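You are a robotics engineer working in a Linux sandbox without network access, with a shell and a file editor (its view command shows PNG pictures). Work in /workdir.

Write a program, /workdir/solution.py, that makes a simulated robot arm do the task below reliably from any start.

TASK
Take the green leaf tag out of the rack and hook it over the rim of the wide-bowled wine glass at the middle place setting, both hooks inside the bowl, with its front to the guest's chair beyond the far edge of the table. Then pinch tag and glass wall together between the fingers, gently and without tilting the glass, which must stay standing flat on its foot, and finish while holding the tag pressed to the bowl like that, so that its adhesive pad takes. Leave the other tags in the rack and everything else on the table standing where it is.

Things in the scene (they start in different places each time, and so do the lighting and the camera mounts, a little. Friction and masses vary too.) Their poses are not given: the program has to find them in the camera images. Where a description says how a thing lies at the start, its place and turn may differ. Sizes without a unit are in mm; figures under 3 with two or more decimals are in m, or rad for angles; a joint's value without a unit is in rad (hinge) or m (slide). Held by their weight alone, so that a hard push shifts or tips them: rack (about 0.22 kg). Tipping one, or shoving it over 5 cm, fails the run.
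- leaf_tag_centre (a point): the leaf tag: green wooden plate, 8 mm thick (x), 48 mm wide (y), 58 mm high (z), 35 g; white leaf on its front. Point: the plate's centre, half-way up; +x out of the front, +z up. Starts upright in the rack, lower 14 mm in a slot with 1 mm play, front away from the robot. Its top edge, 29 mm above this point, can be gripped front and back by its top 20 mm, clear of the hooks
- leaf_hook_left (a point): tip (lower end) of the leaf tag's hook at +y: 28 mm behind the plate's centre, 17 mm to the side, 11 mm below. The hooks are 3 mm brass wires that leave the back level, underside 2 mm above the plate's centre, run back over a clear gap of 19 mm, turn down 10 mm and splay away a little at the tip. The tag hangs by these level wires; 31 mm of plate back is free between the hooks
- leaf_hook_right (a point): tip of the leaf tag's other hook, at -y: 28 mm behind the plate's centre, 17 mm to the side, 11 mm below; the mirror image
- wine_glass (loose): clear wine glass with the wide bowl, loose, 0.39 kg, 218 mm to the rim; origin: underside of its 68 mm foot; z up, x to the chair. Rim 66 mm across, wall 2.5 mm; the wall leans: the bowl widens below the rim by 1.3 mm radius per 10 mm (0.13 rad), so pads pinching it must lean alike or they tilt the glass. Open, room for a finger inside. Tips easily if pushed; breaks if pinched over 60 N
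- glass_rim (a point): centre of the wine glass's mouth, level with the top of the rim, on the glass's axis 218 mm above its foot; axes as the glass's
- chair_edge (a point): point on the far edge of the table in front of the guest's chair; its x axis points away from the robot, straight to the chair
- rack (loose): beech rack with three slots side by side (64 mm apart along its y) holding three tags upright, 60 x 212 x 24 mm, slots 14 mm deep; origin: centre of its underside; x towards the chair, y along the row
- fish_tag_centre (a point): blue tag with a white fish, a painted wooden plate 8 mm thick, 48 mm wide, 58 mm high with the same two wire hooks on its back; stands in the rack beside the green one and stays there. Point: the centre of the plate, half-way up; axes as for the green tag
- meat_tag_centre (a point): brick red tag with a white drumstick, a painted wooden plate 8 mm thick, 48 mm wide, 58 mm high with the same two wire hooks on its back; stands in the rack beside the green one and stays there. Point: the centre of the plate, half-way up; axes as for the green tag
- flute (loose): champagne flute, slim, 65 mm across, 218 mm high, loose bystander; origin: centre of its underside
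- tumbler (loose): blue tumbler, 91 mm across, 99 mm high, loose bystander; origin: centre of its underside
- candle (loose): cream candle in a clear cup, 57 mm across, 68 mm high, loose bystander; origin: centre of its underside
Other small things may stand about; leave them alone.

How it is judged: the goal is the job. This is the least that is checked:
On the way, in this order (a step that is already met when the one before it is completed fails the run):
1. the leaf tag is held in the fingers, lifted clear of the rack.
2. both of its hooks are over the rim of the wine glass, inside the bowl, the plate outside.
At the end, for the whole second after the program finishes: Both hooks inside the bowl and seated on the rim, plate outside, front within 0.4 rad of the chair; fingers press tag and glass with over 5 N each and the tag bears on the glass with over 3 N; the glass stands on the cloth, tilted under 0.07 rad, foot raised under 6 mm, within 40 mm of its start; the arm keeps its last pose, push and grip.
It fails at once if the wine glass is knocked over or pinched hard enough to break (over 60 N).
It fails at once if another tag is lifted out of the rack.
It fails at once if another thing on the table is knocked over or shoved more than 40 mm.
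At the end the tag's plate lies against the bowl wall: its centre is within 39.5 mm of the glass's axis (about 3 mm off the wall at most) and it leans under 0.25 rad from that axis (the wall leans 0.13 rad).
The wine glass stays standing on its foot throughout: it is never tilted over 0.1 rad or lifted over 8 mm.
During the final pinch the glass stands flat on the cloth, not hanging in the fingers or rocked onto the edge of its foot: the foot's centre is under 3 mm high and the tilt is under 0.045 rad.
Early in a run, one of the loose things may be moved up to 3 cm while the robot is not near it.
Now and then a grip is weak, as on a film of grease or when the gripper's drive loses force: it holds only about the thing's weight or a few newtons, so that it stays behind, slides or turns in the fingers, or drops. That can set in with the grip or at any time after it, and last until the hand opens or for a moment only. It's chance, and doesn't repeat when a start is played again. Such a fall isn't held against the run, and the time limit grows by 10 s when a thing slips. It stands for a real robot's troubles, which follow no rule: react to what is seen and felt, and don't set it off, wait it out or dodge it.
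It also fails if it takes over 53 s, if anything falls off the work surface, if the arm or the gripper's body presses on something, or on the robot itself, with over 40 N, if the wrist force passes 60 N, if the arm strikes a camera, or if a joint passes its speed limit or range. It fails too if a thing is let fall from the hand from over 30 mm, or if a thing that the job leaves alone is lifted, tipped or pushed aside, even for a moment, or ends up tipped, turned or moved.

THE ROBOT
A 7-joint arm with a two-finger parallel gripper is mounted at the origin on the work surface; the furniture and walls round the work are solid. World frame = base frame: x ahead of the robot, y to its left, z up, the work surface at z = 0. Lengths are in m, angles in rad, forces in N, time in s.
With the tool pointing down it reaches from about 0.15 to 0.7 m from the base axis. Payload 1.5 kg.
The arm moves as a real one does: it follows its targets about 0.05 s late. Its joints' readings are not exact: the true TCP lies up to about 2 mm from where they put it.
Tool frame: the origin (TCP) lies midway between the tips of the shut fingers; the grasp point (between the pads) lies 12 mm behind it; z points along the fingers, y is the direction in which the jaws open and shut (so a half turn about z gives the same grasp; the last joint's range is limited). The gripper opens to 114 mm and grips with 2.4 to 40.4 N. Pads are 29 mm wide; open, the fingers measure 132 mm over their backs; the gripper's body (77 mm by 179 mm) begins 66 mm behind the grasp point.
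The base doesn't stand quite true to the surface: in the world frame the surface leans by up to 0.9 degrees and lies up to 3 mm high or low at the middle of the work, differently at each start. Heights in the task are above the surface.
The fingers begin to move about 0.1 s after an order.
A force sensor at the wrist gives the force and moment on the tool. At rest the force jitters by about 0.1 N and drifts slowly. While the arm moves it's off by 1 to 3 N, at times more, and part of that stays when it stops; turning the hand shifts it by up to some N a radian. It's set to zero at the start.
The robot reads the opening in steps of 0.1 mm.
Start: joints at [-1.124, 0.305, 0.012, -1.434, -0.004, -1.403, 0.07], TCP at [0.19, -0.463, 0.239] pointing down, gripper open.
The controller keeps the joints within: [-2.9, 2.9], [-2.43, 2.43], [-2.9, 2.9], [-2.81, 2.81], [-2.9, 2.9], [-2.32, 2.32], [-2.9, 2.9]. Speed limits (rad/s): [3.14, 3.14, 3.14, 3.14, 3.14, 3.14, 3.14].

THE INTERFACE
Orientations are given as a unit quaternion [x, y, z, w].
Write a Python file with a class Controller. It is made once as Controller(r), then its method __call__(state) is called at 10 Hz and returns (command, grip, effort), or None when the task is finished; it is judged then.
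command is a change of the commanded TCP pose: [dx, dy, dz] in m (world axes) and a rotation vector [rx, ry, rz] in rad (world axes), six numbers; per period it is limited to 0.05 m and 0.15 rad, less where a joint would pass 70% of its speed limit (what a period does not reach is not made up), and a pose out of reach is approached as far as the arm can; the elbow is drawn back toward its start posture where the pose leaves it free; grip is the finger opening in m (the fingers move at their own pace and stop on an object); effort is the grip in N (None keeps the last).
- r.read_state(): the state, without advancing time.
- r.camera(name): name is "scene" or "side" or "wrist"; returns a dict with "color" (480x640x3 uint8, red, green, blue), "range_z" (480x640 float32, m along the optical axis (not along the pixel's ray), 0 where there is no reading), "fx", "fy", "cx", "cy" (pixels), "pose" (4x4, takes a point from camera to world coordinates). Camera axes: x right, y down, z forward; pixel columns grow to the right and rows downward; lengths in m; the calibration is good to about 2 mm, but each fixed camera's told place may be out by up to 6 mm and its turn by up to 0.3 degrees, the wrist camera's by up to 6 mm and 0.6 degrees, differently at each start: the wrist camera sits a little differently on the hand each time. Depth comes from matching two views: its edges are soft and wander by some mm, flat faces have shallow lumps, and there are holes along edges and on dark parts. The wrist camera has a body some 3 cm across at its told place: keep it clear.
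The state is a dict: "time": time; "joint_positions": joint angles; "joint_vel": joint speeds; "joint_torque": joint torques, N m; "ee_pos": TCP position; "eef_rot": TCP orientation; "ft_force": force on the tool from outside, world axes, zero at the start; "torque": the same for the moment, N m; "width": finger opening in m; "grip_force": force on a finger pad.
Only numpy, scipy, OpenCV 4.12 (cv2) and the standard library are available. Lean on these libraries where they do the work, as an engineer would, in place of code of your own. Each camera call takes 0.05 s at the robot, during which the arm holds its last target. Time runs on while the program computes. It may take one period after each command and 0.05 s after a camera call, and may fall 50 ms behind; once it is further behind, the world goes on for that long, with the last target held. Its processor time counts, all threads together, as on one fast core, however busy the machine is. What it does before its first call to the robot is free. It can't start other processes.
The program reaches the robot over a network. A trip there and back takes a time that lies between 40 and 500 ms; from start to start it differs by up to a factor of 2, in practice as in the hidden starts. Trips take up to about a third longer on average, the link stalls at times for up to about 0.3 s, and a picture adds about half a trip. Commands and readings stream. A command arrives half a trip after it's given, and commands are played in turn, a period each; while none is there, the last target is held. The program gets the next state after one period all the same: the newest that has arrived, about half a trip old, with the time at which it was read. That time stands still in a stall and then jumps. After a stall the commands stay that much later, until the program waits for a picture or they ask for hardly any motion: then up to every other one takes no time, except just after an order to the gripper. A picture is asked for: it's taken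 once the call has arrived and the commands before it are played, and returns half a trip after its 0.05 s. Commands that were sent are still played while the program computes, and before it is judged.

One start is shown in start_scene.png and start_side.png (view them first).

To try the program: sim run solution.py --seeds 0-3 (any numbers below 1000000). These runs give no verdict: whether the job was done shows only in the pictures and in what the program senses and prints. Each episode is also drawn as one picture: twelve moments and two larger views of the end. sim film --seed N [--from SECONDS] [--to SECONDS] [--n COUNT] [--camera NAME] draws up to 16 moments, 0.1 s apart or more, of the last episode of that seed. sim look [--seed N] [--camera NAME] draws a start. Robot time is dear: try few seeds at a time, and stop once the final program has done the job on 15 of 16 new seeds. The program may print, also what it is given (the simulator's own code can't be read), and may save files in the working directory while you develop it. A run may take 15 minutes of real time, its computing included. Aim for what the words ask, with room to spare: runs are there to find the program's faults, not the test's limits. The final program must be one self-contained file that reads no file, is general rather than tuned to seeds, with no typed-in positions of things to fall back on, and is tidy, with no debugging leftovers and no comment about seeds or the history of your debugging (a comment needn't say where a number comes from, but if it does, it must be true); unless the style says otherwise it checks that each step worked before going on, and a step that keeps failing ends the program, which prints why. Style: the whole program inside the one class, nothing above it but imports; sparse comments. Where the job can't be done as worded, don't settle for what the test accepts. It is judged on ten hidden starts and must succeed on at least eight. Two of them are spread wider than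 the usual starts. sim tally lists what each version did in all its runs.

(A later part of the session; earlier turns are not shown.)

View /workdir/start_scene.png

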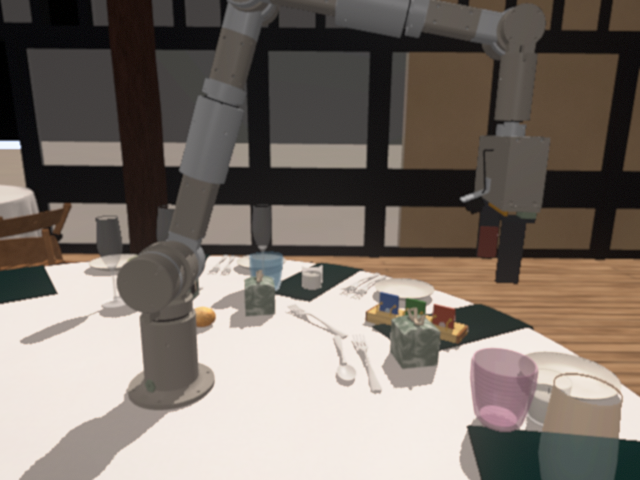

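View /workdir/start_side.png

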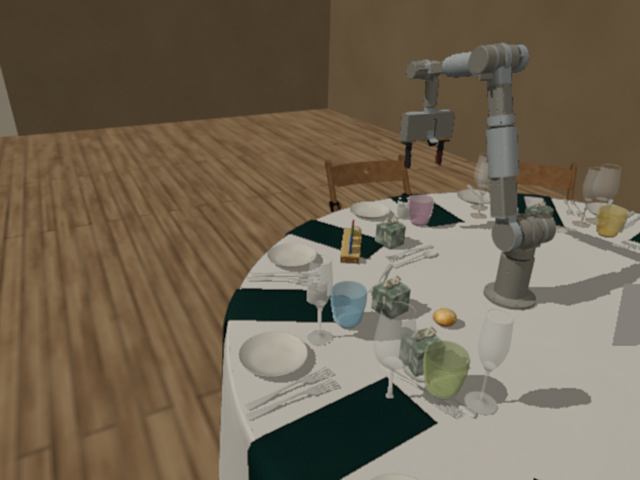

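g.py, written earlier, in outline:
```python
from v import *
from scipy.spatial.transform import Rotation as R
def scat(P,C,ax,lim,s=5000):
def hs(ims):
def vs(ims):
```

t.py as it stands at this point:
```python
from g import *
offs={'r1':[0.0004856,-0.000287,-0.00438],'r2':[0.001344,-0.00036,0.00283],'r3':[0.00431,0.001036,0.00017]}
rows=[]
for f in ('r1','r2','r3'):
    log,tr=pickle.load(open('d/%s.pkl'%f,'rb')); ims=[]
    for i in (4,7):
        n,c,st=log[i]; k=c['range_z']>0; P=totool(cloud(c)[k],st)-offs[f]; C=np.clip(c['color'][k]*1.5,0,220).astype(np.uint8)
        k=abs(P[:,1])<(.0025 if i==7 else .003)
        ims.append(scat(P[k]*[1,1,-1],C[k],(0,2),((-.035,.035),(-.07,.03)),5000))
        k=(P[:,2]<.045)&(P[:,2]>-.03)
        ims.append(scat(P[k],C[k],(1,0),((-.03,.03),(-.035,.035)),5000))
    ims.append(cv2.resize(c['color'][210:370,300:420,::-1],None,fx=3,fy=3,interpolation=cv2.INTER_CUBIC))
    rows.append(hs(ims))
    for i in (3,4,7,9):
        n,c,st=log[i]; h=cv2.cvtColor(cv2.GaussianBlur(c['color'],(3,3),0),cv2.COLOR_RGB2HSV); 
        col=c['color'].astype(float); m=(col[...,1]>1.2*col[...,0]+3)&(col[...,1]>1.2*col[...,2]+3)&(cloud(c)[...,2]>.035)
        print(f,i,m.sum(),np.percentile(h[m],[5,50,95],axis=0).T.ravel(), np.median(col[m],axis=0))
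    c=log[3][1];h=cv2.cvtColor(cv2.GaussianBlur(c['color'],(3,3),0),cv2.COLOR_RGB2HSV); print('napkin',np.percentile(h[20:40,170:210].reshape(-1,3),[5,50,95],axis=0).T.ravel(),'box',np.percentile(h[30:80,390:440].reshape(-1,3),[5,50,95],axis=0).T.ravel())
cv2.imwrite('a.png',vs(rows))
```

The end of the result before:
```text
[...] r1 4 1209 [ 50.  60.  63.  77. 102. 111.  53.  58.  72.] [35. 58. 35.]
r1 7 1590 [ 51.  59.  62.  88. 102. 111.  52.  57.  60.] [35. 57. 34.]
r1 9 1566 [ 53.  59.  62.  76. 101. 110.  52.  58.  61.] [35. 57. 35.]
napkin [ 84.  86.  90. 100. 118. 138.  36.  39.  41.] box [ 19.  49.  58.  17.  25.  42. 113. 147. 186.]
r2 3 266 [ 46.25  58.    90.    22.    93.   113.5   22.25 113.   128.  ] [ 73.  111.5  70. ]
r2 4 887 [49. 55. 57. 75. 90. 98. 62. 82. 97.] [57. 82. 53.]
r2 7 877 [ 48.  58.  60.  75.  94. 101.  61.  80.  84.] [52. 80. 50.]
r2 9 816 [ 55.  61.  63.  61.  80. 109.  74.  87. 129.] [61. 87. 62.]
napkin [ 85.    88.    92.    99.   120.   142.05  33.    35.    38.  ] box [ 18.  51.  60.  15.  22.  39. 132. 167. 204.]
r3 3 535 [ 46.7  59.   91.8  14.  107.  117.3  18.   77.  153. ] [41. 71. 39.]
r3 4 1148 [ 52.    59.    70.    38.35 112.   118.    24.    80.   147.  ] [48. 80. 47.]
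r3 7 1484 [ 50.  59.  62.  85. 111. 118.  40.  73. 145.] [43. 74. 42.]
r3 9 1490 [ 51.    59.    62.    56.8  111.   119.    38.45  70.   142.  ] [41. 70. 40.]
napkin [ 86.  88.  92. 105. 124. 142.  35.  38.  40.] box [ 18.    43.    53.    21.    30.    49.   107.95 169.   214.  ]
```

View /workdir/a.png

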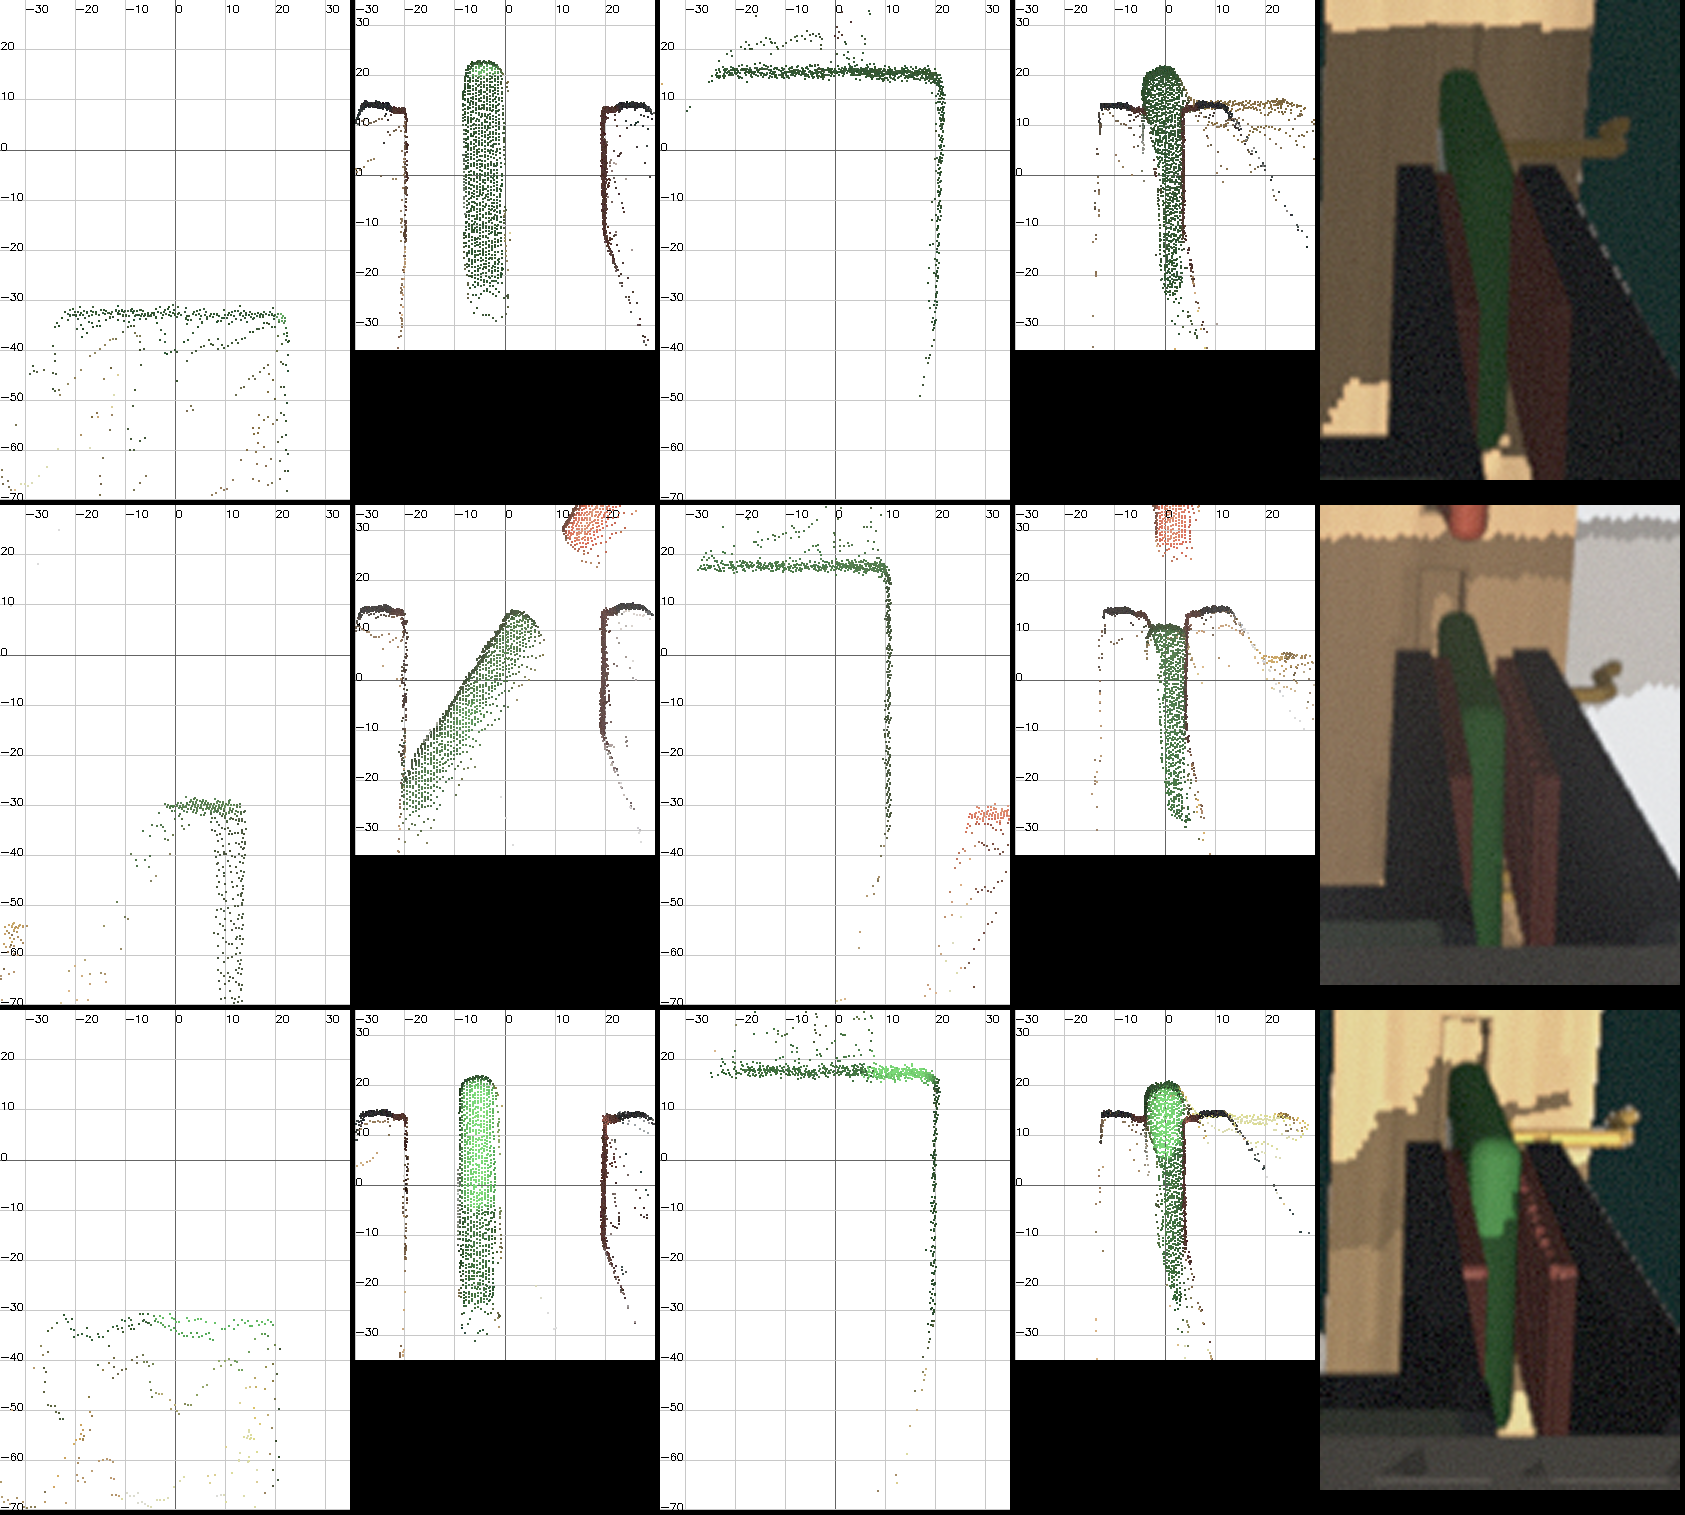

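```bash
cd /workdir; cat > t.py <<'E'
from g import *
from scipy.optimize import least_squares
offs={'r1':[0.0004856,-0.000287,-0.00438],'r2':[0.001344,-0.00036,0.00283],'r3':[0.00431,0.001036,0.00017]}
G={'r1':[.494,.188],'r2':[.498,.18],'r3':[.662,.11]}
log,tr=pickle.load(open('d/r1.pkl','rb'))
for st,p,q,w in tr[-19:]: print('%.2f'%st['time'],((st['ee_pos']-p)*1000).round(1),(st['joint_positions']*1000).round(1))
def plane(P):
    P=P[(abs(P[:,2])<.02)&(P[:,0]>.1)&(np.hypot(P[:,0],P[:,1])<.72)][::20]; A=np.c_[P[:,:2]-[.5,.1],np.ones(len(P))]
    return least_squares(lambda x:A@x-P[:,2],[0,0,0],loss='cauchy',f_scale=.001).x
rows=[]
for f in offs:
    log,tr=pickle.load(open('d/%s.pkl'%f,'rb')); ims=[]
    for i in (0,1,2,3,8,9,10):
        n,c,st=log[i]; k=c['range_z']>0; P=cloud(c)[k]
        if n=='wrist': P=P-R.from_quat(st['eef_rot']).apply(offs[f])
        pl=plane(P); print(f,i,n,pl*1000)
        if i<8: continue
        g=np.array(G[f]); z0=pl@[*(g-[.5,.1]),1]; up=np.r_[-pl[:2],1]; 
        Q=P-np.r_[g,z0+.218]; Q=Q@R.align_vectors([up],[[0,0,1]])[0].as_matrix(); Q=Q[(np.hypot(Q[:,0],Q[:,1])<.055)&(Q[:,2]>-.1)&(Q[:,2]<.005)]
        S=Q[(Q[:,2]<-.005)&(Q[:,2]>-.05)]
        r=least_squares(lambda x:np.hypot(*(S[:,:2]-x).T)-(.033-.13*S[:,2]),[0,0],loss='cauchy',f_scale=.0007)
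        r2=least_squares(lambda x:np.hypot(*(S[:,:2]-x[:2]).T)-(x[2]-x[3]*S[:,2]),[0,0,.033,.13],loss='cauchy',f_scale=.0007)
        print('   ',(g+r.x)*1000,(g+r2.x[:2])*1000,r2.x[2:]*1000,len(S))
        Q[:,:2]-=r.x; rr=np.hypot(Q[:,0],Q[:,1]); K=np.zeros((len(Q),3),np.uint8)
        if i<10:
          ims.append(scat(np.c_[rr,Q[:,2]],K,(0,1),((.02,.05),(-.07,.01)),5000))
          k=abs(rr-.033+.13*Q[:,2])<.0015
          ims.append(scat(np.c_[np.arctan2(Q[k,0],-Q[k,1])*.02,Q[k,2]],K[k],(0,1),((-.063,.063),(-.07,.01)),5000))
    rows.append(hs(ims))
cv2.imwrite('a.png',vs(rows))
E
python3 t.py
```

View /workdir/a.png

```text
12.16 [-3.2 -3.6  2.1] [  274.8   321.    220.3 -1251.   -134.  -1462.   2065.3]
12.26 [-2.  -4.3  9.5] [  278.4   321.8   213.1 -1249.8  -131.4 -1462.   2063.2]
12.51 [-0.  -3.2 24.5] [  285.4   322.7   205.1 -1248.4  -128.3 -1460.7  2060.9]
12.61 [ 2.  -2.  27.2] [  291.    322.6   197.5 -1262.   -125.7 -1441.1  2060.5]
12.71 [-0.1 -1.8 12. ] [  298.8   322.9   186.3 -1302.   -122.  -1403.9  2060.4]
12.81 [-1.7 -1.6  2.8] [  305.9   322.7   177.3 -1326.8  -119.7 -1380.1  2060.6]
12.91 [-2.3 -1.6  1.5] [  311.    322.5   170.9 -1330.8  -118.2 -1376.4  2060.6]
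13.01 [-2.6 -1.8  1.4] [  314.9   322.6   165.1 -1330.8  -116.1 -1376.   2060.1]
13.11 [-2.8 -2.2  1.4] [  318.4   322.6   159.5 -1330.8  -114.3 -1376.   2058.5]
13.36 [-3.4 -2.6  1.2] [  322.5   322.7   153.2 -1331.   -111.9 -1376.5  2056.8]
13.46 [-3.6 -2.7  1.2] [  325.6   322.7   149.1 -1330.9  -110.6 -1376.3  2055.7]
13.56 [-3.9 -2.7  1.2] [  329.3   322.7   144.2 -1330.9  -109.  -1376.2  2054.4]
13.66 [-4.2 -2.8  1.4] [  332.8   322.7   139.4 -1330.5  -107.3 -1376.5  2053.1]
13.76 [-4.  -2.7  2. ] [  336.2   322.7   134.8 -1328.9  -105.8 -1376.5  2051.9]
13.86 [-3.8 -2.6  2.6] [  339.3   322.7   130.4 -1327.4  -104.3 -1376.6  2050.7]
13.96 [-3.7 -2.5  3.1] [  342.4   322.7   126.1 -1326.2  -102.9 -1376.6  2049.5]
14.06 [-3.7 -2.5  3.5] [  345.3   322.7   122.  -1325.2  -101.5 -1376.6  2048.5]
14.16 [-3.5 -2.5  3.3] [  348.1   323.7   118.1 -1324.4  -100.2 -1376.3  2047.4]
14.26 [-3.5 -2.4  2.8] [  350.8   325.    114.4 -1323.7   -98.9 -1376.3  2046.4]
r1 0 scene [21.6084  0.9086 -3.2445]
r1 1 side [26.3335 -2.3568  5.558 ]
r1 2 wrist [28.4584 -8.3544 -3.9446]
r1 3 wrist [17.4228  3.7676 -4.0037]
r1 8 wrist [37.4778  5.1768 -0.7041]
    [492.6083 187.4529] [493.5008 185.7736] [ 31.3727 128.8401] 1646
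r1 9 wrist [38.0686  5.7216 -0.8093]
    [493.0693 187.6117] [493.3562 186.1572] [ 31.6294 132.0864] 2022
r1 10 wrist [38.0585  5.9215 -0.7906]
    [493.0473 187.6524] [493.2347 187.0422] [ 32.3093 134.51  ] 2040
r2 0 scene [-6.9589 -4.5602  3.5452]
r2 1 side [1.315  0.3389 3.259 ]
r2 2 wrist [-2.3143  6.4479  7.8564]
r2 3 wrist [-8.6067 -3.2687  0.4334]
r2 8 wrist [-5.7628  0.6446  0.2985]
    [498.7957 181.1572] [499.0692 180.51  ] [ 32.1527 139.3736] 1689
r2 9 wrist [-5.7806  0.7661  0.2984]
    [498.7848 181.1199] [499.0203 180.2896] [ 32.0669 136.9953] 2081
r2 10 wrist [-5.7453  1.1094  0.2311]
    [498.8619 181.1036] [499.0027 180.4797] [ 32.0994 143.0366] 2105
r3 0 scene [ 2.0978  8.815  -1.2992]
r3 1 side [10.1894 14.1282  2.1799]
r3 2 wrist [19.0541 21.1987  8.8967]
r3 3 wrist [10.2099  2.4255 -0.7109]
r3 8 wrist [ 0.9313 14.839  -0.9897]
    [661.4552 108.9235] [662.5048 106.7693] [ 30.6556 140.4422] 1622
r3 9 wrist [ 1.038  14.9878 -1.0854]
    [661.801  109.0813] [662.0566 107.9339] [ 31.6878 140.0072] 1885
r3 10 wrist [ 0.8094 14.9962 -1.1364]
    [661.9562 108.9582] [662.2662 107.5034] [ 31.3792 140.8315] 1821
```

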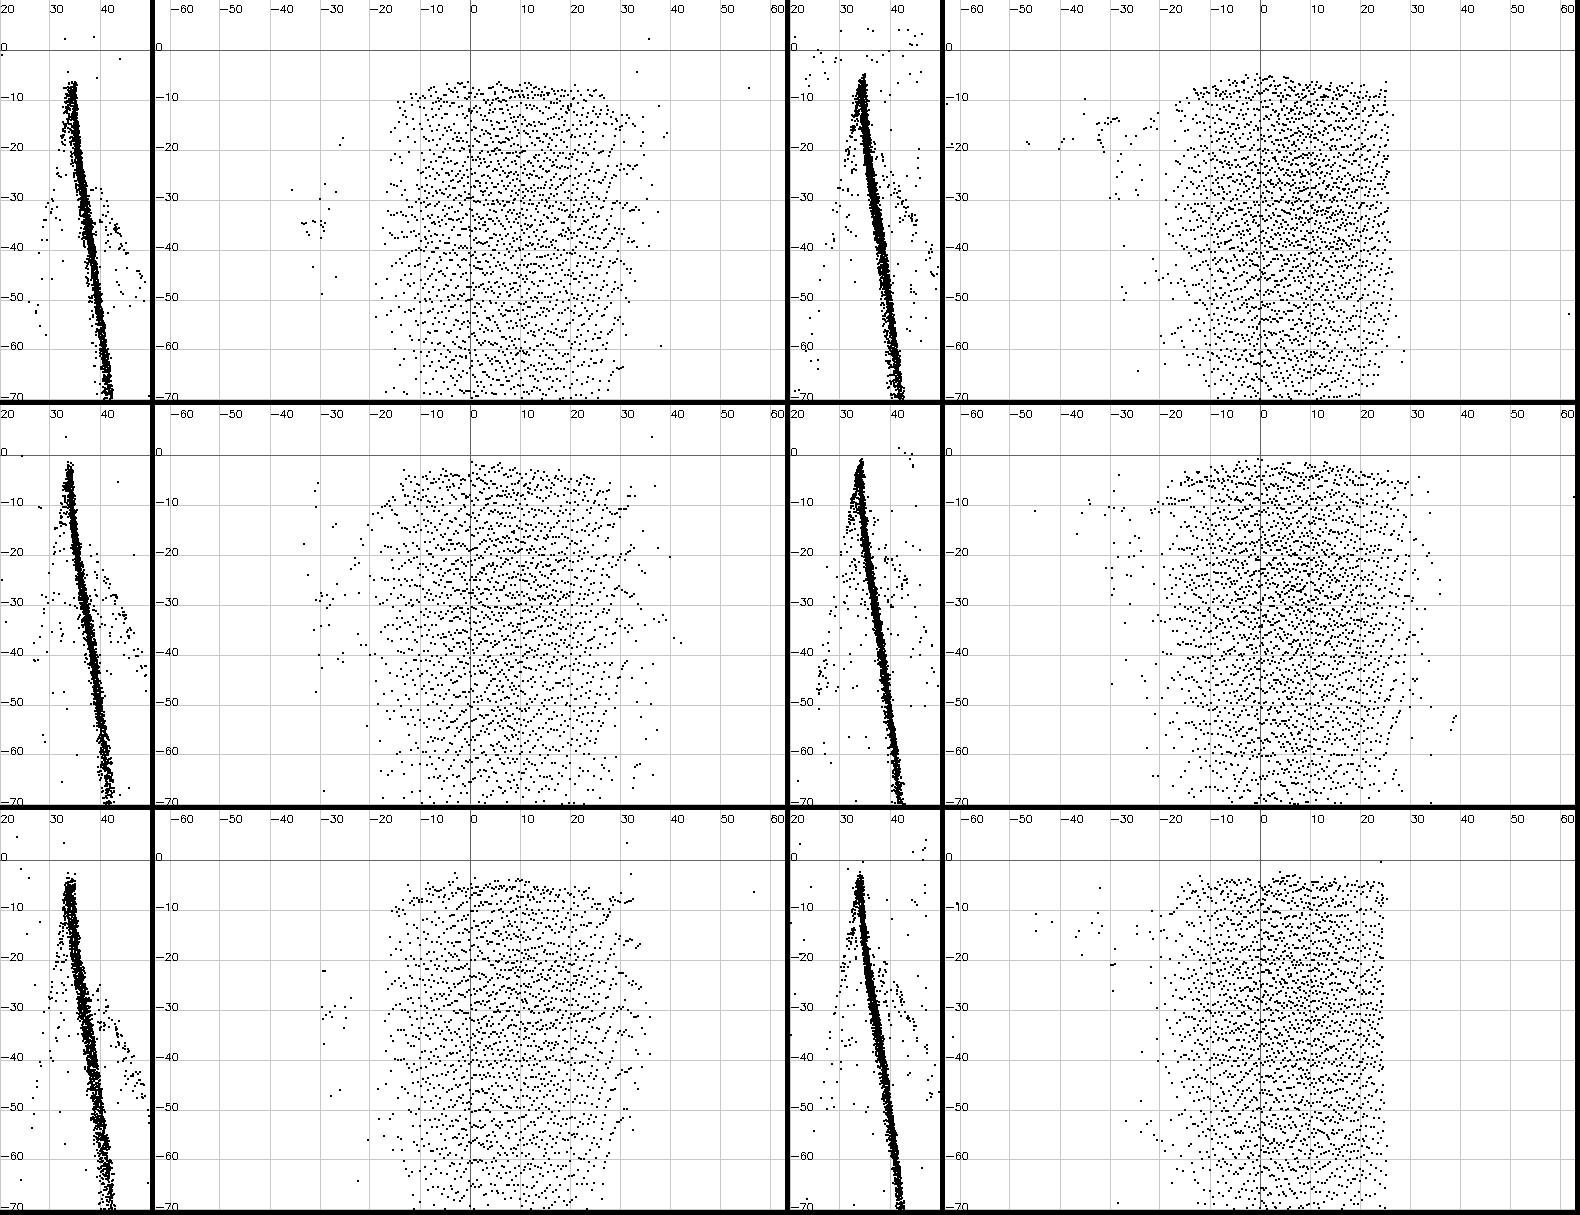

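```bash
cd /workdir; cat > t.py <<'E'
from g import *
from scipy.optimize import least_squares
offs={'r1':[0.0004856,-0.000287,-0.00438],'r2':[0.001344,-0.00036,0.00283],'r3':[0.00431,0.001036,0.00017]}
def plane(P):
    P=P[(abs(P[:,2])<.02)&(P[:,0]>-.3)&(np.hypot(P[:,0],P[:,1])<.72)][::20]; A=np.c_[P[:,:2]-[.5,.1],np.ones(len(P))]
    return least_squares(lambda x:A@x-P[:,2],[0,0,0],loss='cauchy',f_scale=.001).x
rows=[]
for f in offs:
    log,tr=pickle.load(open('d/%s.pkl'%f,'rb')); ims=[]
    for i in (0,1,2,3,9):
        n,c,st=log[i]; k=(c['range_z']>0)&(c['color'].min(2)>110); P=cloud(c)
        if n=='wrist': P=P-R.from_quat(st['eef_rot']).apply(offs[f])
        pl=plane(P[k]); print(f,i,n,pl*1000)
        e=P[...,2]-((P[...,:2]-[.5,.1])@pl[:2]+pl[2])
        ims.append(cv2.resize(cv2.applyColorMap(np.clip(e/.008*127+127,0,255).astype(np.uint8),cv2.COLORMAP_TURBO),None,fx=.6,fy=.6))
    rows.append(hs(ims))
cv2.imwrite('a.png',vs(rows))
E
python3 t.py
```

View /workdir/a.png

```text
r1 0 scene [16.918   1.6764 -4.618 ]
r1 1 side [17.9169 -1.2744  2.8516]
r1 2 wrist [20.4575 12.113   1.8147]
r1 3 wrist [16.6949  6.155  -3.6437]
r1 9 wrist [19.7512  8.3919 -4.8054]
r2 0 scene [-11.2164  -3.4136   2.5139]
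r2 1 side [-9.4348  0.2044  0.4251]
r2 2 wrist [-5.659   5.0918  5.9777]
r2 3 wrist [-9.8237 -0.8444  0.6325]
r2 9 wrist [-7.3468  1.1283 -0.0596]
r3 0 scene [-2.4899 10.1223 -2.5123]
r3 1 side [ 3.2648 15.0015 -0.2889]
r3 2 wrist [ 1.7777 16.3242  1.1287]
r3 3 wrist [-4.1381 11.5502 -2.221 ]
r3 9 wrist [-0.2473 13.7877 -1.3676]
```

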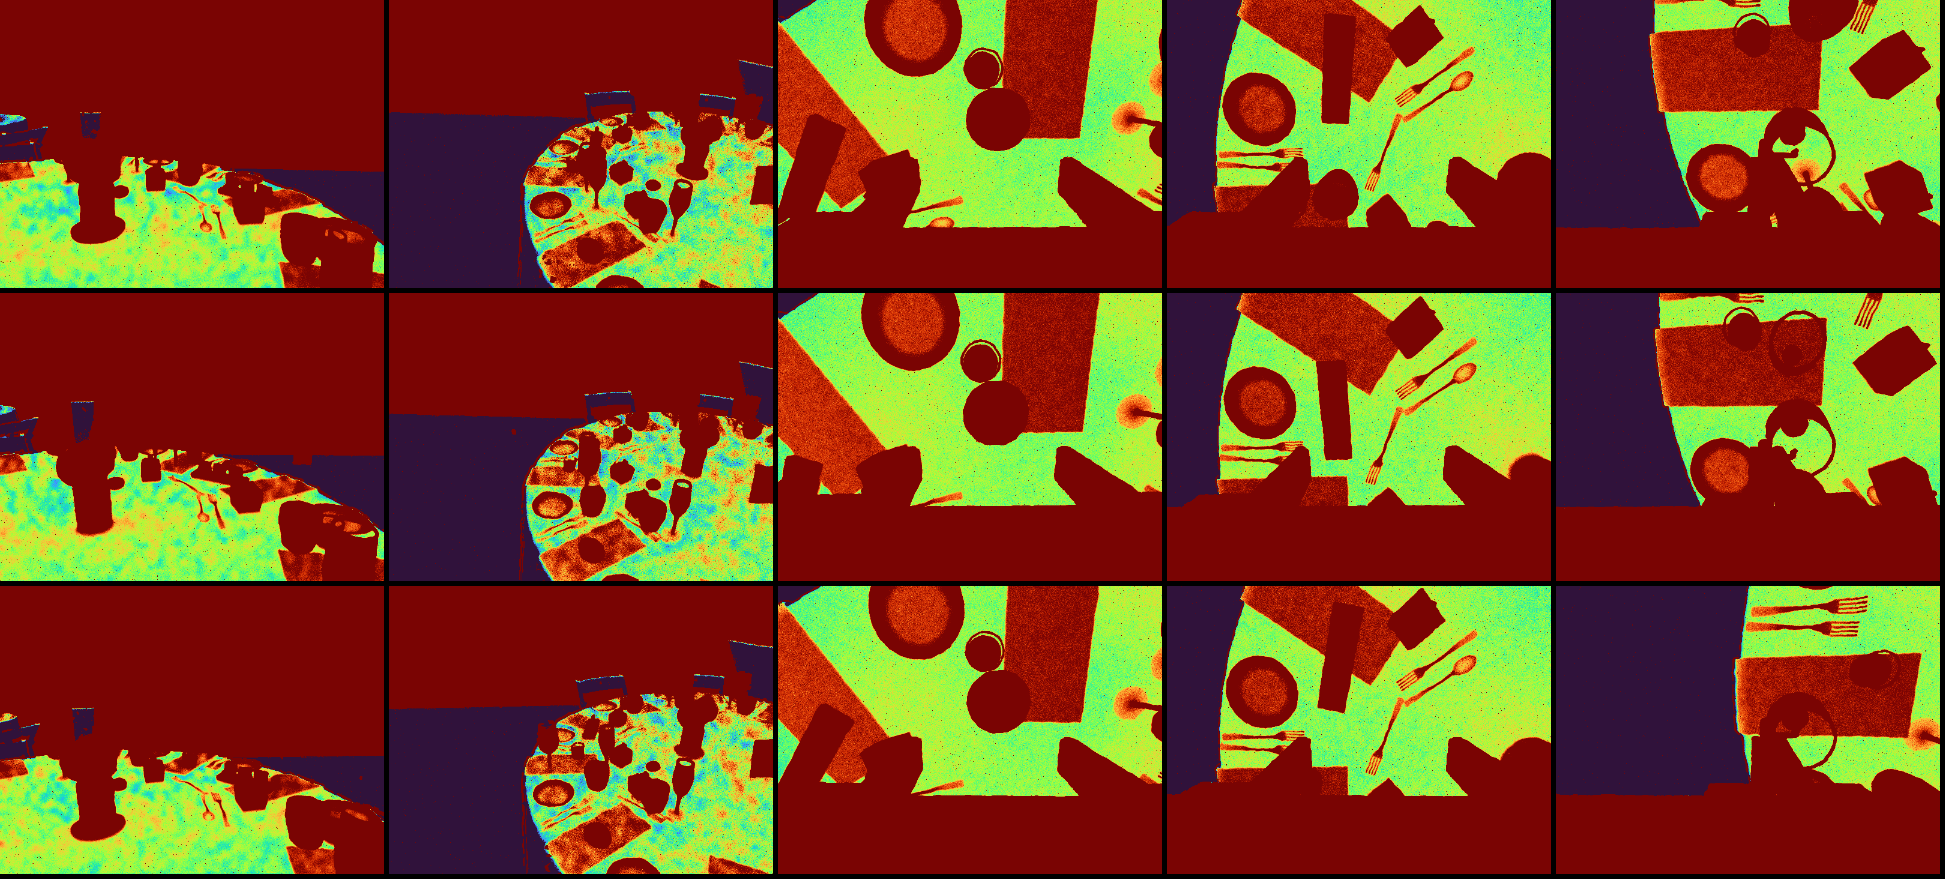

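```bash
cd /workdir; cat > solution.py <<'E'
from types import SimpleNamespace

import cv2
import numpy as np
from scipy.optimize import least_squares
from scipy.spatial import cKDTree
from scipy.spatial.transform import Rotation


class Controller:
    """Hooks the leaf tag over the wine glass and pinches it to the bowl.

    Poses are 4x4 matrices. The steps are generators that yield one pose change a period.
    """

    TAG_HALF = np.array([0.004, 0.024, 0.029])
    RIM_HEIGHT = 0.218
    RIM_RADIUS = 0.033
    BOWL_RADIUS = 0.0415
    WALL_LEAN = 0.13
    PINCH_LEAN = 0.138  # the inner pad's edges meet the cone on a slightly steeper line
    FINGER_HALF_WIDTH = 0.0143
    PAD_LENGTH = 0.047
    GRIP_HEIGHT = 0.011  # finger tips above the plate's centre
    TRAVEL_HEIGHT = 0.30
    CARRY_FORCE = 20.0
    PINCH_FORCE = 10.0
    TRIES = 4

    # The tool in the tag's frame: fingers down, jaws front to back, camera on the right.
    TOOL_DOWN = np.array([[0, -1, 0, 0], [-1, 0, 0, 0], [0, 0, -1, 0], [0, 0, 0, 1.0]])

    def __init__(self, r):
        self.r = r
        self.opening = 0.114
        self.effort = self.CARRY_FORCE
        self.steps = self.job()

    def __call__(self, state):
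        self.state = state
        try:
            return next(self.steps), self.opening, self.effort
        except StopIteration:
            print("Done: holding the tag pressed to the bowl.")
        except RuntimeError as why:
            print(f"Stopped: {why}")
        return None

    # ---- the job

    def job(self):
        self.survey()
        for _ in range(self.TRIES):
            tag = yield from self.search_tag()
            if (yield from self.pick(tag)) and (yield from self.hook()):
                break
        else:
            raise RuntimeError("the tag keeps slipping out of the fingers")
        yield from self.pinch()

    def survey(self):
        fixed = [self.unproject(c, c["pose"]) for c in map(self.r.camera, ("scene", "side"))]
        picture = self.r.camera("wrist")
        self.target = self.tool_pose(self.r.read_state())
        self.told_mount = np.linalg.inv(self.target) @ picture["pose"]
        self.mount = self.pose(-self.mount_error(picture)) @ self.told_mount
        self.cloth = np.mean([self.fit_cloth(v) for v in fixed], axis=0)
        self.level = self.pose(turn=(self.cloth[1], -self.cloth[0], 0))
        self.rim = self.find_glass(np.vstack([v.points[v.valid] for v in fixed]))
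        if self.rim is None:
            raise RuntimeError("no wide-bowled wine glass in sight")

    def search_tag(self):
        self.opening = 0.114
        for spot in ((0.45, -0.17), (0.45, 0.03), (0.40, -0.33)):
            yield from self.travel(self.pose((*spot, 0.33)) @ self.TOOL_DOWN)
            tag = self.find_standing_tag((yield from self.look()))
            if tag is not None:
                return tag
        raise RuntimeError("no upright leaf tag in sight")

    def pick(self, tag):
        def grasp(lift):
            return tag @ self.pose((0, 0, self.GRIP_HEIGHT + lift)) @ self.TOOL_DOWN

        for _ in range(self.TRIES):
            self.opening = 0.036
            for _ in range(self.TRIES):
                yield from self.move(grasp(0.035))
                view = yield from self.look()
                tag = self.find_standing_tag(view)
                if tag is None:
                    return False
                if self.distance(view.tool, grasp(0.035)) < 0.006:
                    break
            if not (yield from self.move(grasp(0), speed=0.08, guard=6.0)):
                continue
            yield from self.look()
            yield from self.move(grasp(0))
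            yield from self.close(self.CARRY_FORCE)
            if self.holding():
                yield from self.move(grasp(0.035), speed=0.08)
                held = self.tag_in_hand((yield from self.look()))
                if held is not None:
                    return True
            print("The tag did not come with the fingers; gripping again.")
            self.opening = 0.036
            yield from self.wait(4)
        raise RuntimeError("the tag would not come out of the rack")

    def hook(self):
        held = np.linalg.inv(self.pose((0, 0, self.GRIP_HEIGHT)) @ self.TOOL_DOWN)

        def carry(gap, lift):
            tag = self.wall() @ self.pose((self.TAG_HALF[0] + gap, 0, lift - 0.001))
            return tag @ np.linalg.inv(held)

        yield from self.travel(carry(0.004, 0.07))
        stages = [(0.004, 0.07), (0.004, 0.038), (0.003, 0.006), (0.001, 0.0005)]
        stage = 0
        for _ in range(4 * self.TRIES):
            free = yield from self.move(carry(*stages[stage]), speed=0.06, guard=5.0)
            if not free:
                print("Unexpected contact at the glass; backing off.")
                stage = 1
                yield from self.move(carry(*stages[stage]), speed=0.06)
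            view = yield from self.look()
            held = self.tag_in_hand(view)
            if held is None:
                return False
            self.update_glass(view, search=stage == 0)
            if self.distance(view.tool, carry(*stages[stage])) < (0.008 if stage == 0 else 0.002):
                stage += 1
                if stage == len(stages):
                    return True
        raise RuntimeError("the hooks would not go over the rim")

    def pinch(self):
        for _ in range(self.TRIES):
            yield from self.release(0.024)
            view = yield from self.look()
            self.update_glass(view)
            tag = self.hanging_tag(view)
            facing = np.arctan2(*(tag[:3, 3] - self.rim)[1::-1])

            def straddle(depth):
                return self.wall(facing) @ self.pose((0.001, 0, -depth)) @ self.TOOL_DOWN

            yield from self.align(straddle(-0.009))
            if not (yield from self.move(straddle(0.020), speed=0.04, guard=4.0)):
                print("A finger met a hook; backing off.")
                yield from self.move(straddle(-0.010), speed=0.06)
                continue
            view = yield from self.look()
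            self.update_glass(view)
            yield from self.align(straddle(0.020))
            rest = self.rim
            yield from self.close(self.PINCH_FORCE, step=0.002)
            view = yield from self.look()
            self.update_glass(view)
            self.hanging_tag(view)
            if (0.011 < self.state["width"] < 0.017
                    and self.state["grip_force"] > 0.7 * self.PINCH_FORCE
                    and np.linalg.norm((self.rim - rest)[:2]) < 0.0025):
                return
            print("The pinch is weak or pushes the glass; pinching again.")
            yield from self.release(0.024)
            yield from self.move(straddle(-0.010), speed=0.06)
        raise RuntimeError("the pinch would not hold with the glass standing flat")

    # ---- motion

    def wait(self, periods):
        for _ in range(periods):
            yield np.zeros(6)

    def move(self, goal, speed=0.35, guard=None):
        """Straight, eased move. False if the wrist force changes by more than guard."""
        start, force = self.target.copy(), np.array(self.state["ft_force"])
        shift = goal[:3, 3] - start[:3, 3]
        turn = Rotation.from_matrix(goal[:3, :3] @ start[:3, :3].T).as_rotvec()
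        length = np.linalg.norm(shift)
        seconds = max(np.pi / 2 * max(length / speed, np.linalg.norm(turn)), 2.5 * np.sqrt(length))
        eased = 0.5 - 0.5 * np.cos(np.linspace(0, np.pi, int(10 * seconds) + 2))
        for before, after in zip(eased, eased[1:]):
            self.target = self.pose(start[:3, 3] + after * shift, after * turn)
            self.target[:3, :3] = self.target[:3, :3] @ start[:3, :3]
            yield (after - before) * np.r_[shift, turn]
            if guard and np.linalg.norm(self.state["ft_force"] - force) > guard:
                return False
        return True

    def travel(self, goal):
        """Goes to a pose over the top of the glasses."""
        up, over = self.target.copy(), goal.copy()
        over[2, 3] = max(goal[2, 3], self.TRAVEL_HEIGHT)
        if up[2, 3] < self.TRAVEL_HEIGHT - 0.01:
            up[2, 3] = self.TRAVEL_HEIGHT
            yield from self.move(up)
        yield from self.move(over)
        yield from self.move(goal)

    def align(self, goal):
        for _ in range(self.TRIES):
            yield from self.move(goal, speed=0.06)
            view = yield from self.look()
            if np.linalg.norm((view.tool - goal)[:2, 3]) < 0.0007:
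                return

    def close(self, force, step=0.006):
        self.effort = force
        while self.opening > 0.004:
            self.opening = max(self.opening - step, 0.0)
            yield from self.wait(1)
        self.opening = 0.0
        yield from self.wait(5)

    def release(self, opening):
        self.opening = opening
        yield from self.wait(5)

    def holding(self):
        return 0.006 < self.state["width"] < 0.011

    # ---- seeing

    def look(self):
        """Wrist picture at rest; also takes up the drift between target and arm."""
        yield from self.wait(4)
        picture = self.r.camera("wrist")
        self.state = self.r.read_state()
        tool = picture["pose"] @ np.linalg.inv(self.told_mount)
        view = self.unproject(picture, tool @ self.mount)
        view.tool = tool
        drift = Rotation.from_matrix(tool[:3, :3] @ self.target[:3, :3].T).as_rotvec()
        self.target[:3, :3] = Rotation.from_rotvec(0.6 * drift).as_matrix() @ self.target[:3, :3]
        self.target[:3, 3] += 0.6 * (tool - self.target)[:3, 3]
        return view

    def mount_error(self, picture):
        """Where the open fingers appear, less where they are, in the tool frame."""
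        view = self.unproject(picture, self.told_mount)
        x, y, z = view.points[view.valid].T
        finger = (z < 0) & (z > -0.075) & (abs(x) < 0.025)
        x, y, z = x[finger], y[finger], z[finger]
        face = y[(abs(z + 0.024) < 0.014) & (abs(x) < 0.005)]
        left, right = np.median(face[face > 0]), np.median(face[face < 0])
        behind = np.maximum(y - left, right - y)
        dx = np.median(x[(abs(behind - 0.006) < 0.0015) & (x > 0.004)]) - self.FINGER_HALF_WIDTH
        pad_end = (abs(behind - 0.0016) < 0.0006) & (abs(x - dx) < 0.009) & (z < -0.038)
        error = np.array([dx, (left + right) / 2, np.median(z[pad_end]) + self.PAD_LENGTH])
        if not np.linalg.norm(error) < 0.012:
            raise RuntimeError("the wrist camera does not see the fingers where they should be")
        return error

    def cloth_points(self, view):
        points, grey = view.points[::4, ::4], view.color[::4, ::4].min(axis=2)
        low = view.valid[::4, ::4] & (abs(points[..., 2]) < 0.025)
        low &= (points[..., 0] > -0.3) & (np.hypot(points[..., 0], points[..., 1]) < 0.72)
        return points[low & (grey > 0.55 * np.percentile(grey[low], 90))]

    def fit_cloth(self, view):
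        points = self.cloth_points(view)
        rows = np.c_[points[:, :2], np.ones(len(points))]
        return least_squares(lambda plane: rows @ plane - points[:, 2], np.zeros(3),
                             loss="cauchy", f_scale=0.001).x

    def height(self, points):
        return points[..., 2] - points[..., :2] @ self.cloth[:2] - self.cloth[2]

    def find_glass(self, points):
        """Rough rim centre: bowl-high points ahead of the robot vote for the bowl's axis."""
        depth = self.RIM_HEIGHT - self.height(points)
        ahead = (points[:, 0] > 0.25) & (points[:, 0] < 0.8) & (abs(points[:, 1]) < points[:, 0] + 0.2)
        points = self.thin(points[ahead & (depth > 0.012) & (depth < 0.085)], 0.005)
        if len(points) < 50:
            return None
        depth = self.RIM_HEIGHT - self.height(points)
        radius = np.minimum(self.RIM_RADIUS + self.WALL_LEAN * depth, self.BOWL_RADIUS)
        grid = np.mgrid[0.25:0.8:0.004, -0.6:0.6:0.004].reshape(2, -1).T
        pairs = cKDTree(grid).sparse_distance_matrix(cKDTree(points[:, :2]), 0.05, output_type="ndarray")
        miss = pairs["v"] - radius[pairs["j"]]
        votes = np.bincount(pairs["i"], np.exp(-(miss / 0.004) ** 2) - 1.5 * (miss < -0.008), len(grid))
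        if votes.max() < 80:
            return None
        axis = grid[votes.argmax()]
        return np.r_[axis, axis @ self.cloth[:2] + self.cloth[2] + self.RIM_HEIGHT]

    def update_glass(self, view, search=False):
        """Fits the bowl's cone; the rim's height comes from the cloth round the foot."""
        points = view.points[view.valid & ~self.green(view)]
        points = points[np.linalg.norm(points - self.rim, axis=1) < 0.16]
        in_tool = self.local(view.tool, points)
        points = points[(abs(in_tool[:, 0]) > 0.018) | (in_tool[:, 2] > 0.004)]
        rim = self.rim.copy()
        if search:
            rim = self.find_glass(points)
            if rim is None:
                raise RuntimeError("the wine glass is not under the wrist camera")
            cloth = self.cloth_points(view)
            cloth = cloth[np.linalg.norm(cloth[:, :2] - rim[:2], axis=1) < 0.2]
            rim[2] += np.median(self.height(cloth))
        frame = self.pose(rim) @ self.level
        points = self.local(frame, points)
        points = points[(points[:, 2] < -0.006) & (points[:, 2] > -0.045)]

        def miss(centre):
            radius = self.RIM_RADIUS - self.WALL_LEAN * points[:, 2]
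            return np.linalg.norm(points[:, :2] - centre, axis=1) - radius

        points = points[abs(miss(0)) < 0.01]
        if len(points) < 200:
            raise RuntimeError("the wine glass is out of sight")
        fit = least_squares(miss, np.zeros(2), loss="cauchy", f_scale=0.0007)
        if np.median(abs(fit.fun)) > 0.0012:
            raise RuntimeError("the glass under the hand does not have the wine glass's shape")
        self.rim = (frame @ self.pose((*fit.x, 0)))[:3, 3]

    def wall(self, facing=0.0):
        """Frame on the rim's outer edge on the chair's side: x out of the wall, z up along it."""
        return (self.pose(self.rim) @ self.level @ self.pose(turn=(0, 0, facing))
                @ self.pose((self.RIM_RADIUS, 0, 0), (0, -self.PINCH_LEAN, 0)))

    def green(self, view):
        hsv = cv2.cvtColor(cv2.GaussianBlur(view.color, (3, 3), 0), cv2.COLOR_RGB2HSV)
        return cv2.inRange(hsv, (46, 52, 20), (74, 255, 255)) > 0

    def green_core(self, view):
        return (cv2.erode(self.green(view).astype(np.uint8), np.ones((3, 3))) > 0) & view.valid

    def fit_tag(self, points, guess, free):
        """Fits the plate to points, changing the free ones of (x, y, z, rx, ry, rz)."""
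        points = self.local(guess, points[::len(points) // 600 + 1])

        def change(values):
            six = np.zeros(6)
            six[free] = values
            return self.pose(six[:3], six[3:])

        def residuals(values):
            inside = self.local(change(values), points)
            beyond = abs(inside) - self.TAG_HALF
            # Seen edge-on, points lie on the plate's edge faces and spread evenly across them.
            edge = np.linalg.norm(np.maximum(beyond[:, 1:], 0), axis=1) + np.minimum(beyond[:, 1:].max(axis=1), 0)
            return np.r_[edge, 0.1 * inside[:, 0]]

        fit = least_squares(residuals, np.zeros(len(free)), loss="cauchy", f_scale=0.0007,
                            x_scale=np.where(np.array(free) < 3, 1, 30), max_nfev=30)
        inside = self.local(change(fit.x), points)
        on_plate = abs((abs(inside) - self.TAG_HALF).max(axis=1)) < 0.002
        return guess @ change(fit.x), on_plate.mean()

    def find_standing_tag(self, view):
        height = self.height(view.points)
        mask = self.green(view) & view.valid & (height > 0.03) & (height < 0.085)
        count, labels = cv2.connectedComponents(cv2.dilate(mask.astype(np.uint8), np.ones((3, 3))))
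        sizes = np.bincount(labels[mask], minlength=count)
        for label in sorted(np.flatnonzero(sizes > 80), key=lambda i: -sizes[i]):
            points = view.points[mask & (labels == label)]
            top = np.percentile(points[:, 2], 80)
            edge = points[points[:, 2] > top - 0.004, :2]
            middle = edge.mean(axis=0)
            along = np.linalg.svd(edge - middle, full_matrices=False)[2][0]
            along *= np.sign(along[1])
            ends = np.percentile((edge - middle) @ along, [1, 99])
            thickness = np.ptp(np.percentile((edge - middle) @ [along[1], -along[0]], [3, 97]))
            if not (0.036 < np.ptp(ends) < 0.056 and thickness < 0.013):
                continue
            guess = (self.pose((*(middle + ends.mean() * along), top - self.TAG_HALF[2])) @ self.level
                     @ self.pose(turn=(0, 0, np.arctan2(-along[0], along[1]))))
            core = view.points[self.green_core(view) & mask & (labels == label)]
            tag, share = self.fit_tag(core, guess, [1, 2]) if len(core) > 300 else (guess, 1.0)
            if share > 0.5:
                return tag
        return None

    def tag_in_hand(self, view):
        """The tag's pose in the tool frame, or None if it is not between the fingers."""
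        points = self.local(view.tool, view.points[self.green_core(view)])
        points = points[(abs(points[:, 1]) < 0.0055) & (np.linalg.norm(points, axis=1) < 0.07)]
        if not self.holding() or len(points) < 100:
            return None
        guess = np.linalg.inv(self.pose((0, 0, self.GRIP_HEIGHT)) @ self.TOOL_DOWN)
        tag, share = self.fit_tag(points, guess, [1, 2, 3])
        return tag if share > 0.6 else None

    def hanging_tag(self, view):
        seat = self.wall() @ self.pose((self.TAG_HALF[0], 0, -0.001))
        points = view.points[self.green_core(view)]
        points = points[np.linalg.norm(points - seat[:3, 3], axis=1) < 0.055]
        if len(points) > 100:
            tag, share = self.fit_tag(points, seat, [0, 1, 2, 3, 4, 5])
            offset = self.local(seat, tag[:3, 3])
            if share > 0.6 and abs(offset[2]) < 0.005 and abs(offset[0]) < 0.012:
                return tag
        raise RuntimeError("the tag does not hang on the rim")

    # ---- geometry

    @staticmethod
    def pose(shift=(0, 0, 0), turn=(0, 0, 0)):
        matrix = np.eye(4)
        matrix[:3, :3] = Rotation.from_rotvec(turn).as_matrix()
        matrix[:3, 3] = shift
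        return matrix

    def tool_pose(self, state):
        return self.pose(state["ee_pos"], Rotation.from_quat(state["eef_rot"]).as_rotvec())

    @staticmethod
    def local(frame, points):
        return (points - frame[:3, 3]) @ frame[:3, :3]

    @staticmethod
    def distance(a, b):
        """Shift between two poses, with a turn counted at an arm of 30 mm."""
        turn = Rotation.from_matrix(a[:3, :3].T @ b[:3, :3]).magnitude()
        return np.hypot(np.linalg.norm((a - b)[:3, 3]), 0.03 * turn)

    @staticmethod
    def thin(points, cell):
        keys = np.floor(points / cell).astype(np.int64) @ [1 << 24, 1 << 12, 1]
        return points[np.unique(keys, return_index=True)[1]]

    @staticmethod
    def unproject(picture, camera):
        depth = picture["range_z"]
        rows, columns = np.indices(depth.shape, dtype=np.float32)
        points = np.dstack([(columns - picture["cx"]) / picture["fx"] * depth,
                            (rows - picture["cy"]) / picture["fy"] * depth, depth])
        return SimpleNamespace(points=cv2.transform(points, camera[:3]),
                               valid=depth > 0, color=picture["color"])
E
cat > wrap.txt <<'E'


import pickle, os, traceback
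Base = Controller
class Rec:
    def __init__(s,r): s.r=r; s.log=[]
    def read_state(s): return s.r.read_state()
    def camera(s,n):
        c=s.r.camera(n); s.log.append((n,c,s.r.read_state())); return c
def six(T): return np.r_[T[:3,3]*1000,Rotation.from_matrix(T[:3,:3]).as_rotvec()*1000].round(1)
class Controller(Base):
    def __init__(s,r):
        np.set_printoptions(suppress=True,linewidth=200)
        s.rec=Rec(r); s.tr=[]; super().__init__(s.rec)
    def say(s,*a): print('%.1f #%d'%(s.state['time'],len(s.rec.log)-1),*a)
    def __call__(s,st):
        try: o=super().__call__(st)
        except Exception: print(traceback.format_exc()); o=None
        s.tr.append((st,s.target.copy(),s.opening))
        if o is None:
            s.say('end',s.state['width'],s.state['grip_force'],s.state['ft_force'].round(2),s.state['joint_positions'].round(2))
            s.rec.camera('side')
            n='d/e%d_%d.pkl'%(len(os.listdir('d')),os.getpid()); print(n); pickle.dump((s.rec.log,s.tr),open(n,'wb'))
        return o
    def update_glass(s,v,search=False):
        super().update_glass(v,search); s.say('rim',(s.rim*1000).round(1),'tool/wall',six(np.linalg.inv(s.wall())@v.tool@s.TOOL_DOWN),'F',s.state['ft_force'].round(1))
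    def tag_in_hand(s,v,*a):
        t=super().tag_in_hand(v,*a); s.say('held',None if t is None else six(s.TOOL_DOWN@t),s.state['width'],round(s.state['grip_force'],1)); return t
    def hanging_tag(s,v):
        t=super().hanging_tag(v); s.say('hang',None if t is None else six(np.linalg.inv(s.wall())@t),s.state['width']); return t
    def find_standing_tag(s,v):
        t=super().find_standing_tag(v); s.say('stand',None if t is None else six(t)); return t
E
cat > go.sh <<'E'
cat solution.py wrap.txt > dev.py; sim run dev.py --seeds $1
E
cat > t.py <<'E'
from g import *
from solution import Controller as C
import time
def six(T): return None if T is None else np.r_[T[:3,3]*1000,R.from_matrix(T[:3,:3]).as_rotvec()*1000].round(1)
class Fake:
    def __init__(s,log): s.log=log; s.i=-1
    def camera(s,n): s.i+=1; return s.log[s.i][1]
    def read_state(s): return s.log[s.i][2]
def look(c,i):
    c.r.i=i-1
    g=c.look()
    try:
        while 1: next(g)
    except StopIteration as e: return e.value
if __name__=='__main__':
  for f in ('r1','r2','r3'):
    log,tr=pickle.load(open('d/%s.pkl'%f,'rb')); c=C(Fake(log)); t=time.time(); c.survey(); print(f,c.rim,c.cloth,time.time()-t)
    for i in (3,4,5): t=time.time(); print(six(c.find_standing_tag(look(c,i))),time.time()-t)
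    for i in (7,8,9): t=time.time(); v=look(c,i); h=c.tag_in_hand(v); print(six(None if h is None else c.TOOL_DOWN@h),time.time()-t)
    for i in (8,9,10): t=time.time(); c.update_glass(look(c,i),True); print(c.rim,time.time()-t)
E
python3 t.py
```

```text
r1 [0.494  0.188  0.2171] [ 0.0175  0.0001 -0.0096] 0.07435011863708496
[ 450.4 -316.4   31.6    0.9  -17.5  -91.7] 0.007503509521484375
[ 451.7 -317.5   31.5    0.8  -17.5  -79.9] 0.009799957275390625
[ 451.4 -317.8   31.4    0.8  -17.5  -76.6] 0.009776592254638672
[  0.    3.4 -13.4  16.2   0.    0. ] 0.0068514347076416016
[  0.    3.4 -13.4   6.2   0.    0. ] 0.007266521453857422
[  0.    3.5 -13.3  22.    0.    0. ] 0.0073778629302978516
[0.4936 0.1872 0.2141] 0.03526496887207031
[0.4938 0.1874 0.2141] 0.033113956451416016
[0.4939 0.1874 0.2141] 0.032987356185913086
r2 [0.498  0.18   0.2192] [-0.0105 -0.0016  0.0067] 0.0646829605102539
[ 465.  -153.1   40.1   -1.4   10.5   53. ] 0.0069789886474609375
[ 466.9 -161.3   40.1   -1.4   10.5   43.6] 0.009629249572753906
[ 463.4 -159.9   40.2   -1.4   10.5   46.8] 0.011523008346557617
[  0.   13.3 -11.4  -4.2   0.    0. ] 0.008122682571411133
[  0.   14.3 -11.3  -5.5   0.    0. ] 0.008642196655273438
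[  0.    2.8 -11.3  13.8   0.    0. ] 0.005090951919555664
[0.499  0.1812 0.2178] 0.03676486015319824
[0.4989 0.1812 0.2179] 0.03479504585266113
[0.499  0.1812 0.2179] 0.03583168983459473
r3 [0.666  0.108  0.2167] [ 0.0002  0.0126 -0.0028] 0.061272382736206055
[ 441.7 -307.1   32.2   12.6    1.1 -197.7] 0.007141590118408203
[ 444.5 -307.3   31.5   12.6    1.1 -204.1] 0.00990915298461914
[ 444.7 -307.2   31.3   12.5    1.2 -210.5] 0.009808778762817383
[  0.    4.5 -11.4  12.6   0.    0. ] 0.006527423858642578
[  0.    3.2 -14.4 -33.7   0.    0. ] 0.007066965103149414
[  0.    3.5 -14.4 -29.6   0.    0. ] 0.007862091064453125
[0.6615 0.109  0.2171] 0.03583574295043945
[0.6618 0.1092 0.2169] 0.030529499053955078
[0.662  0.109  0.2169] 0.029875516891479492
```

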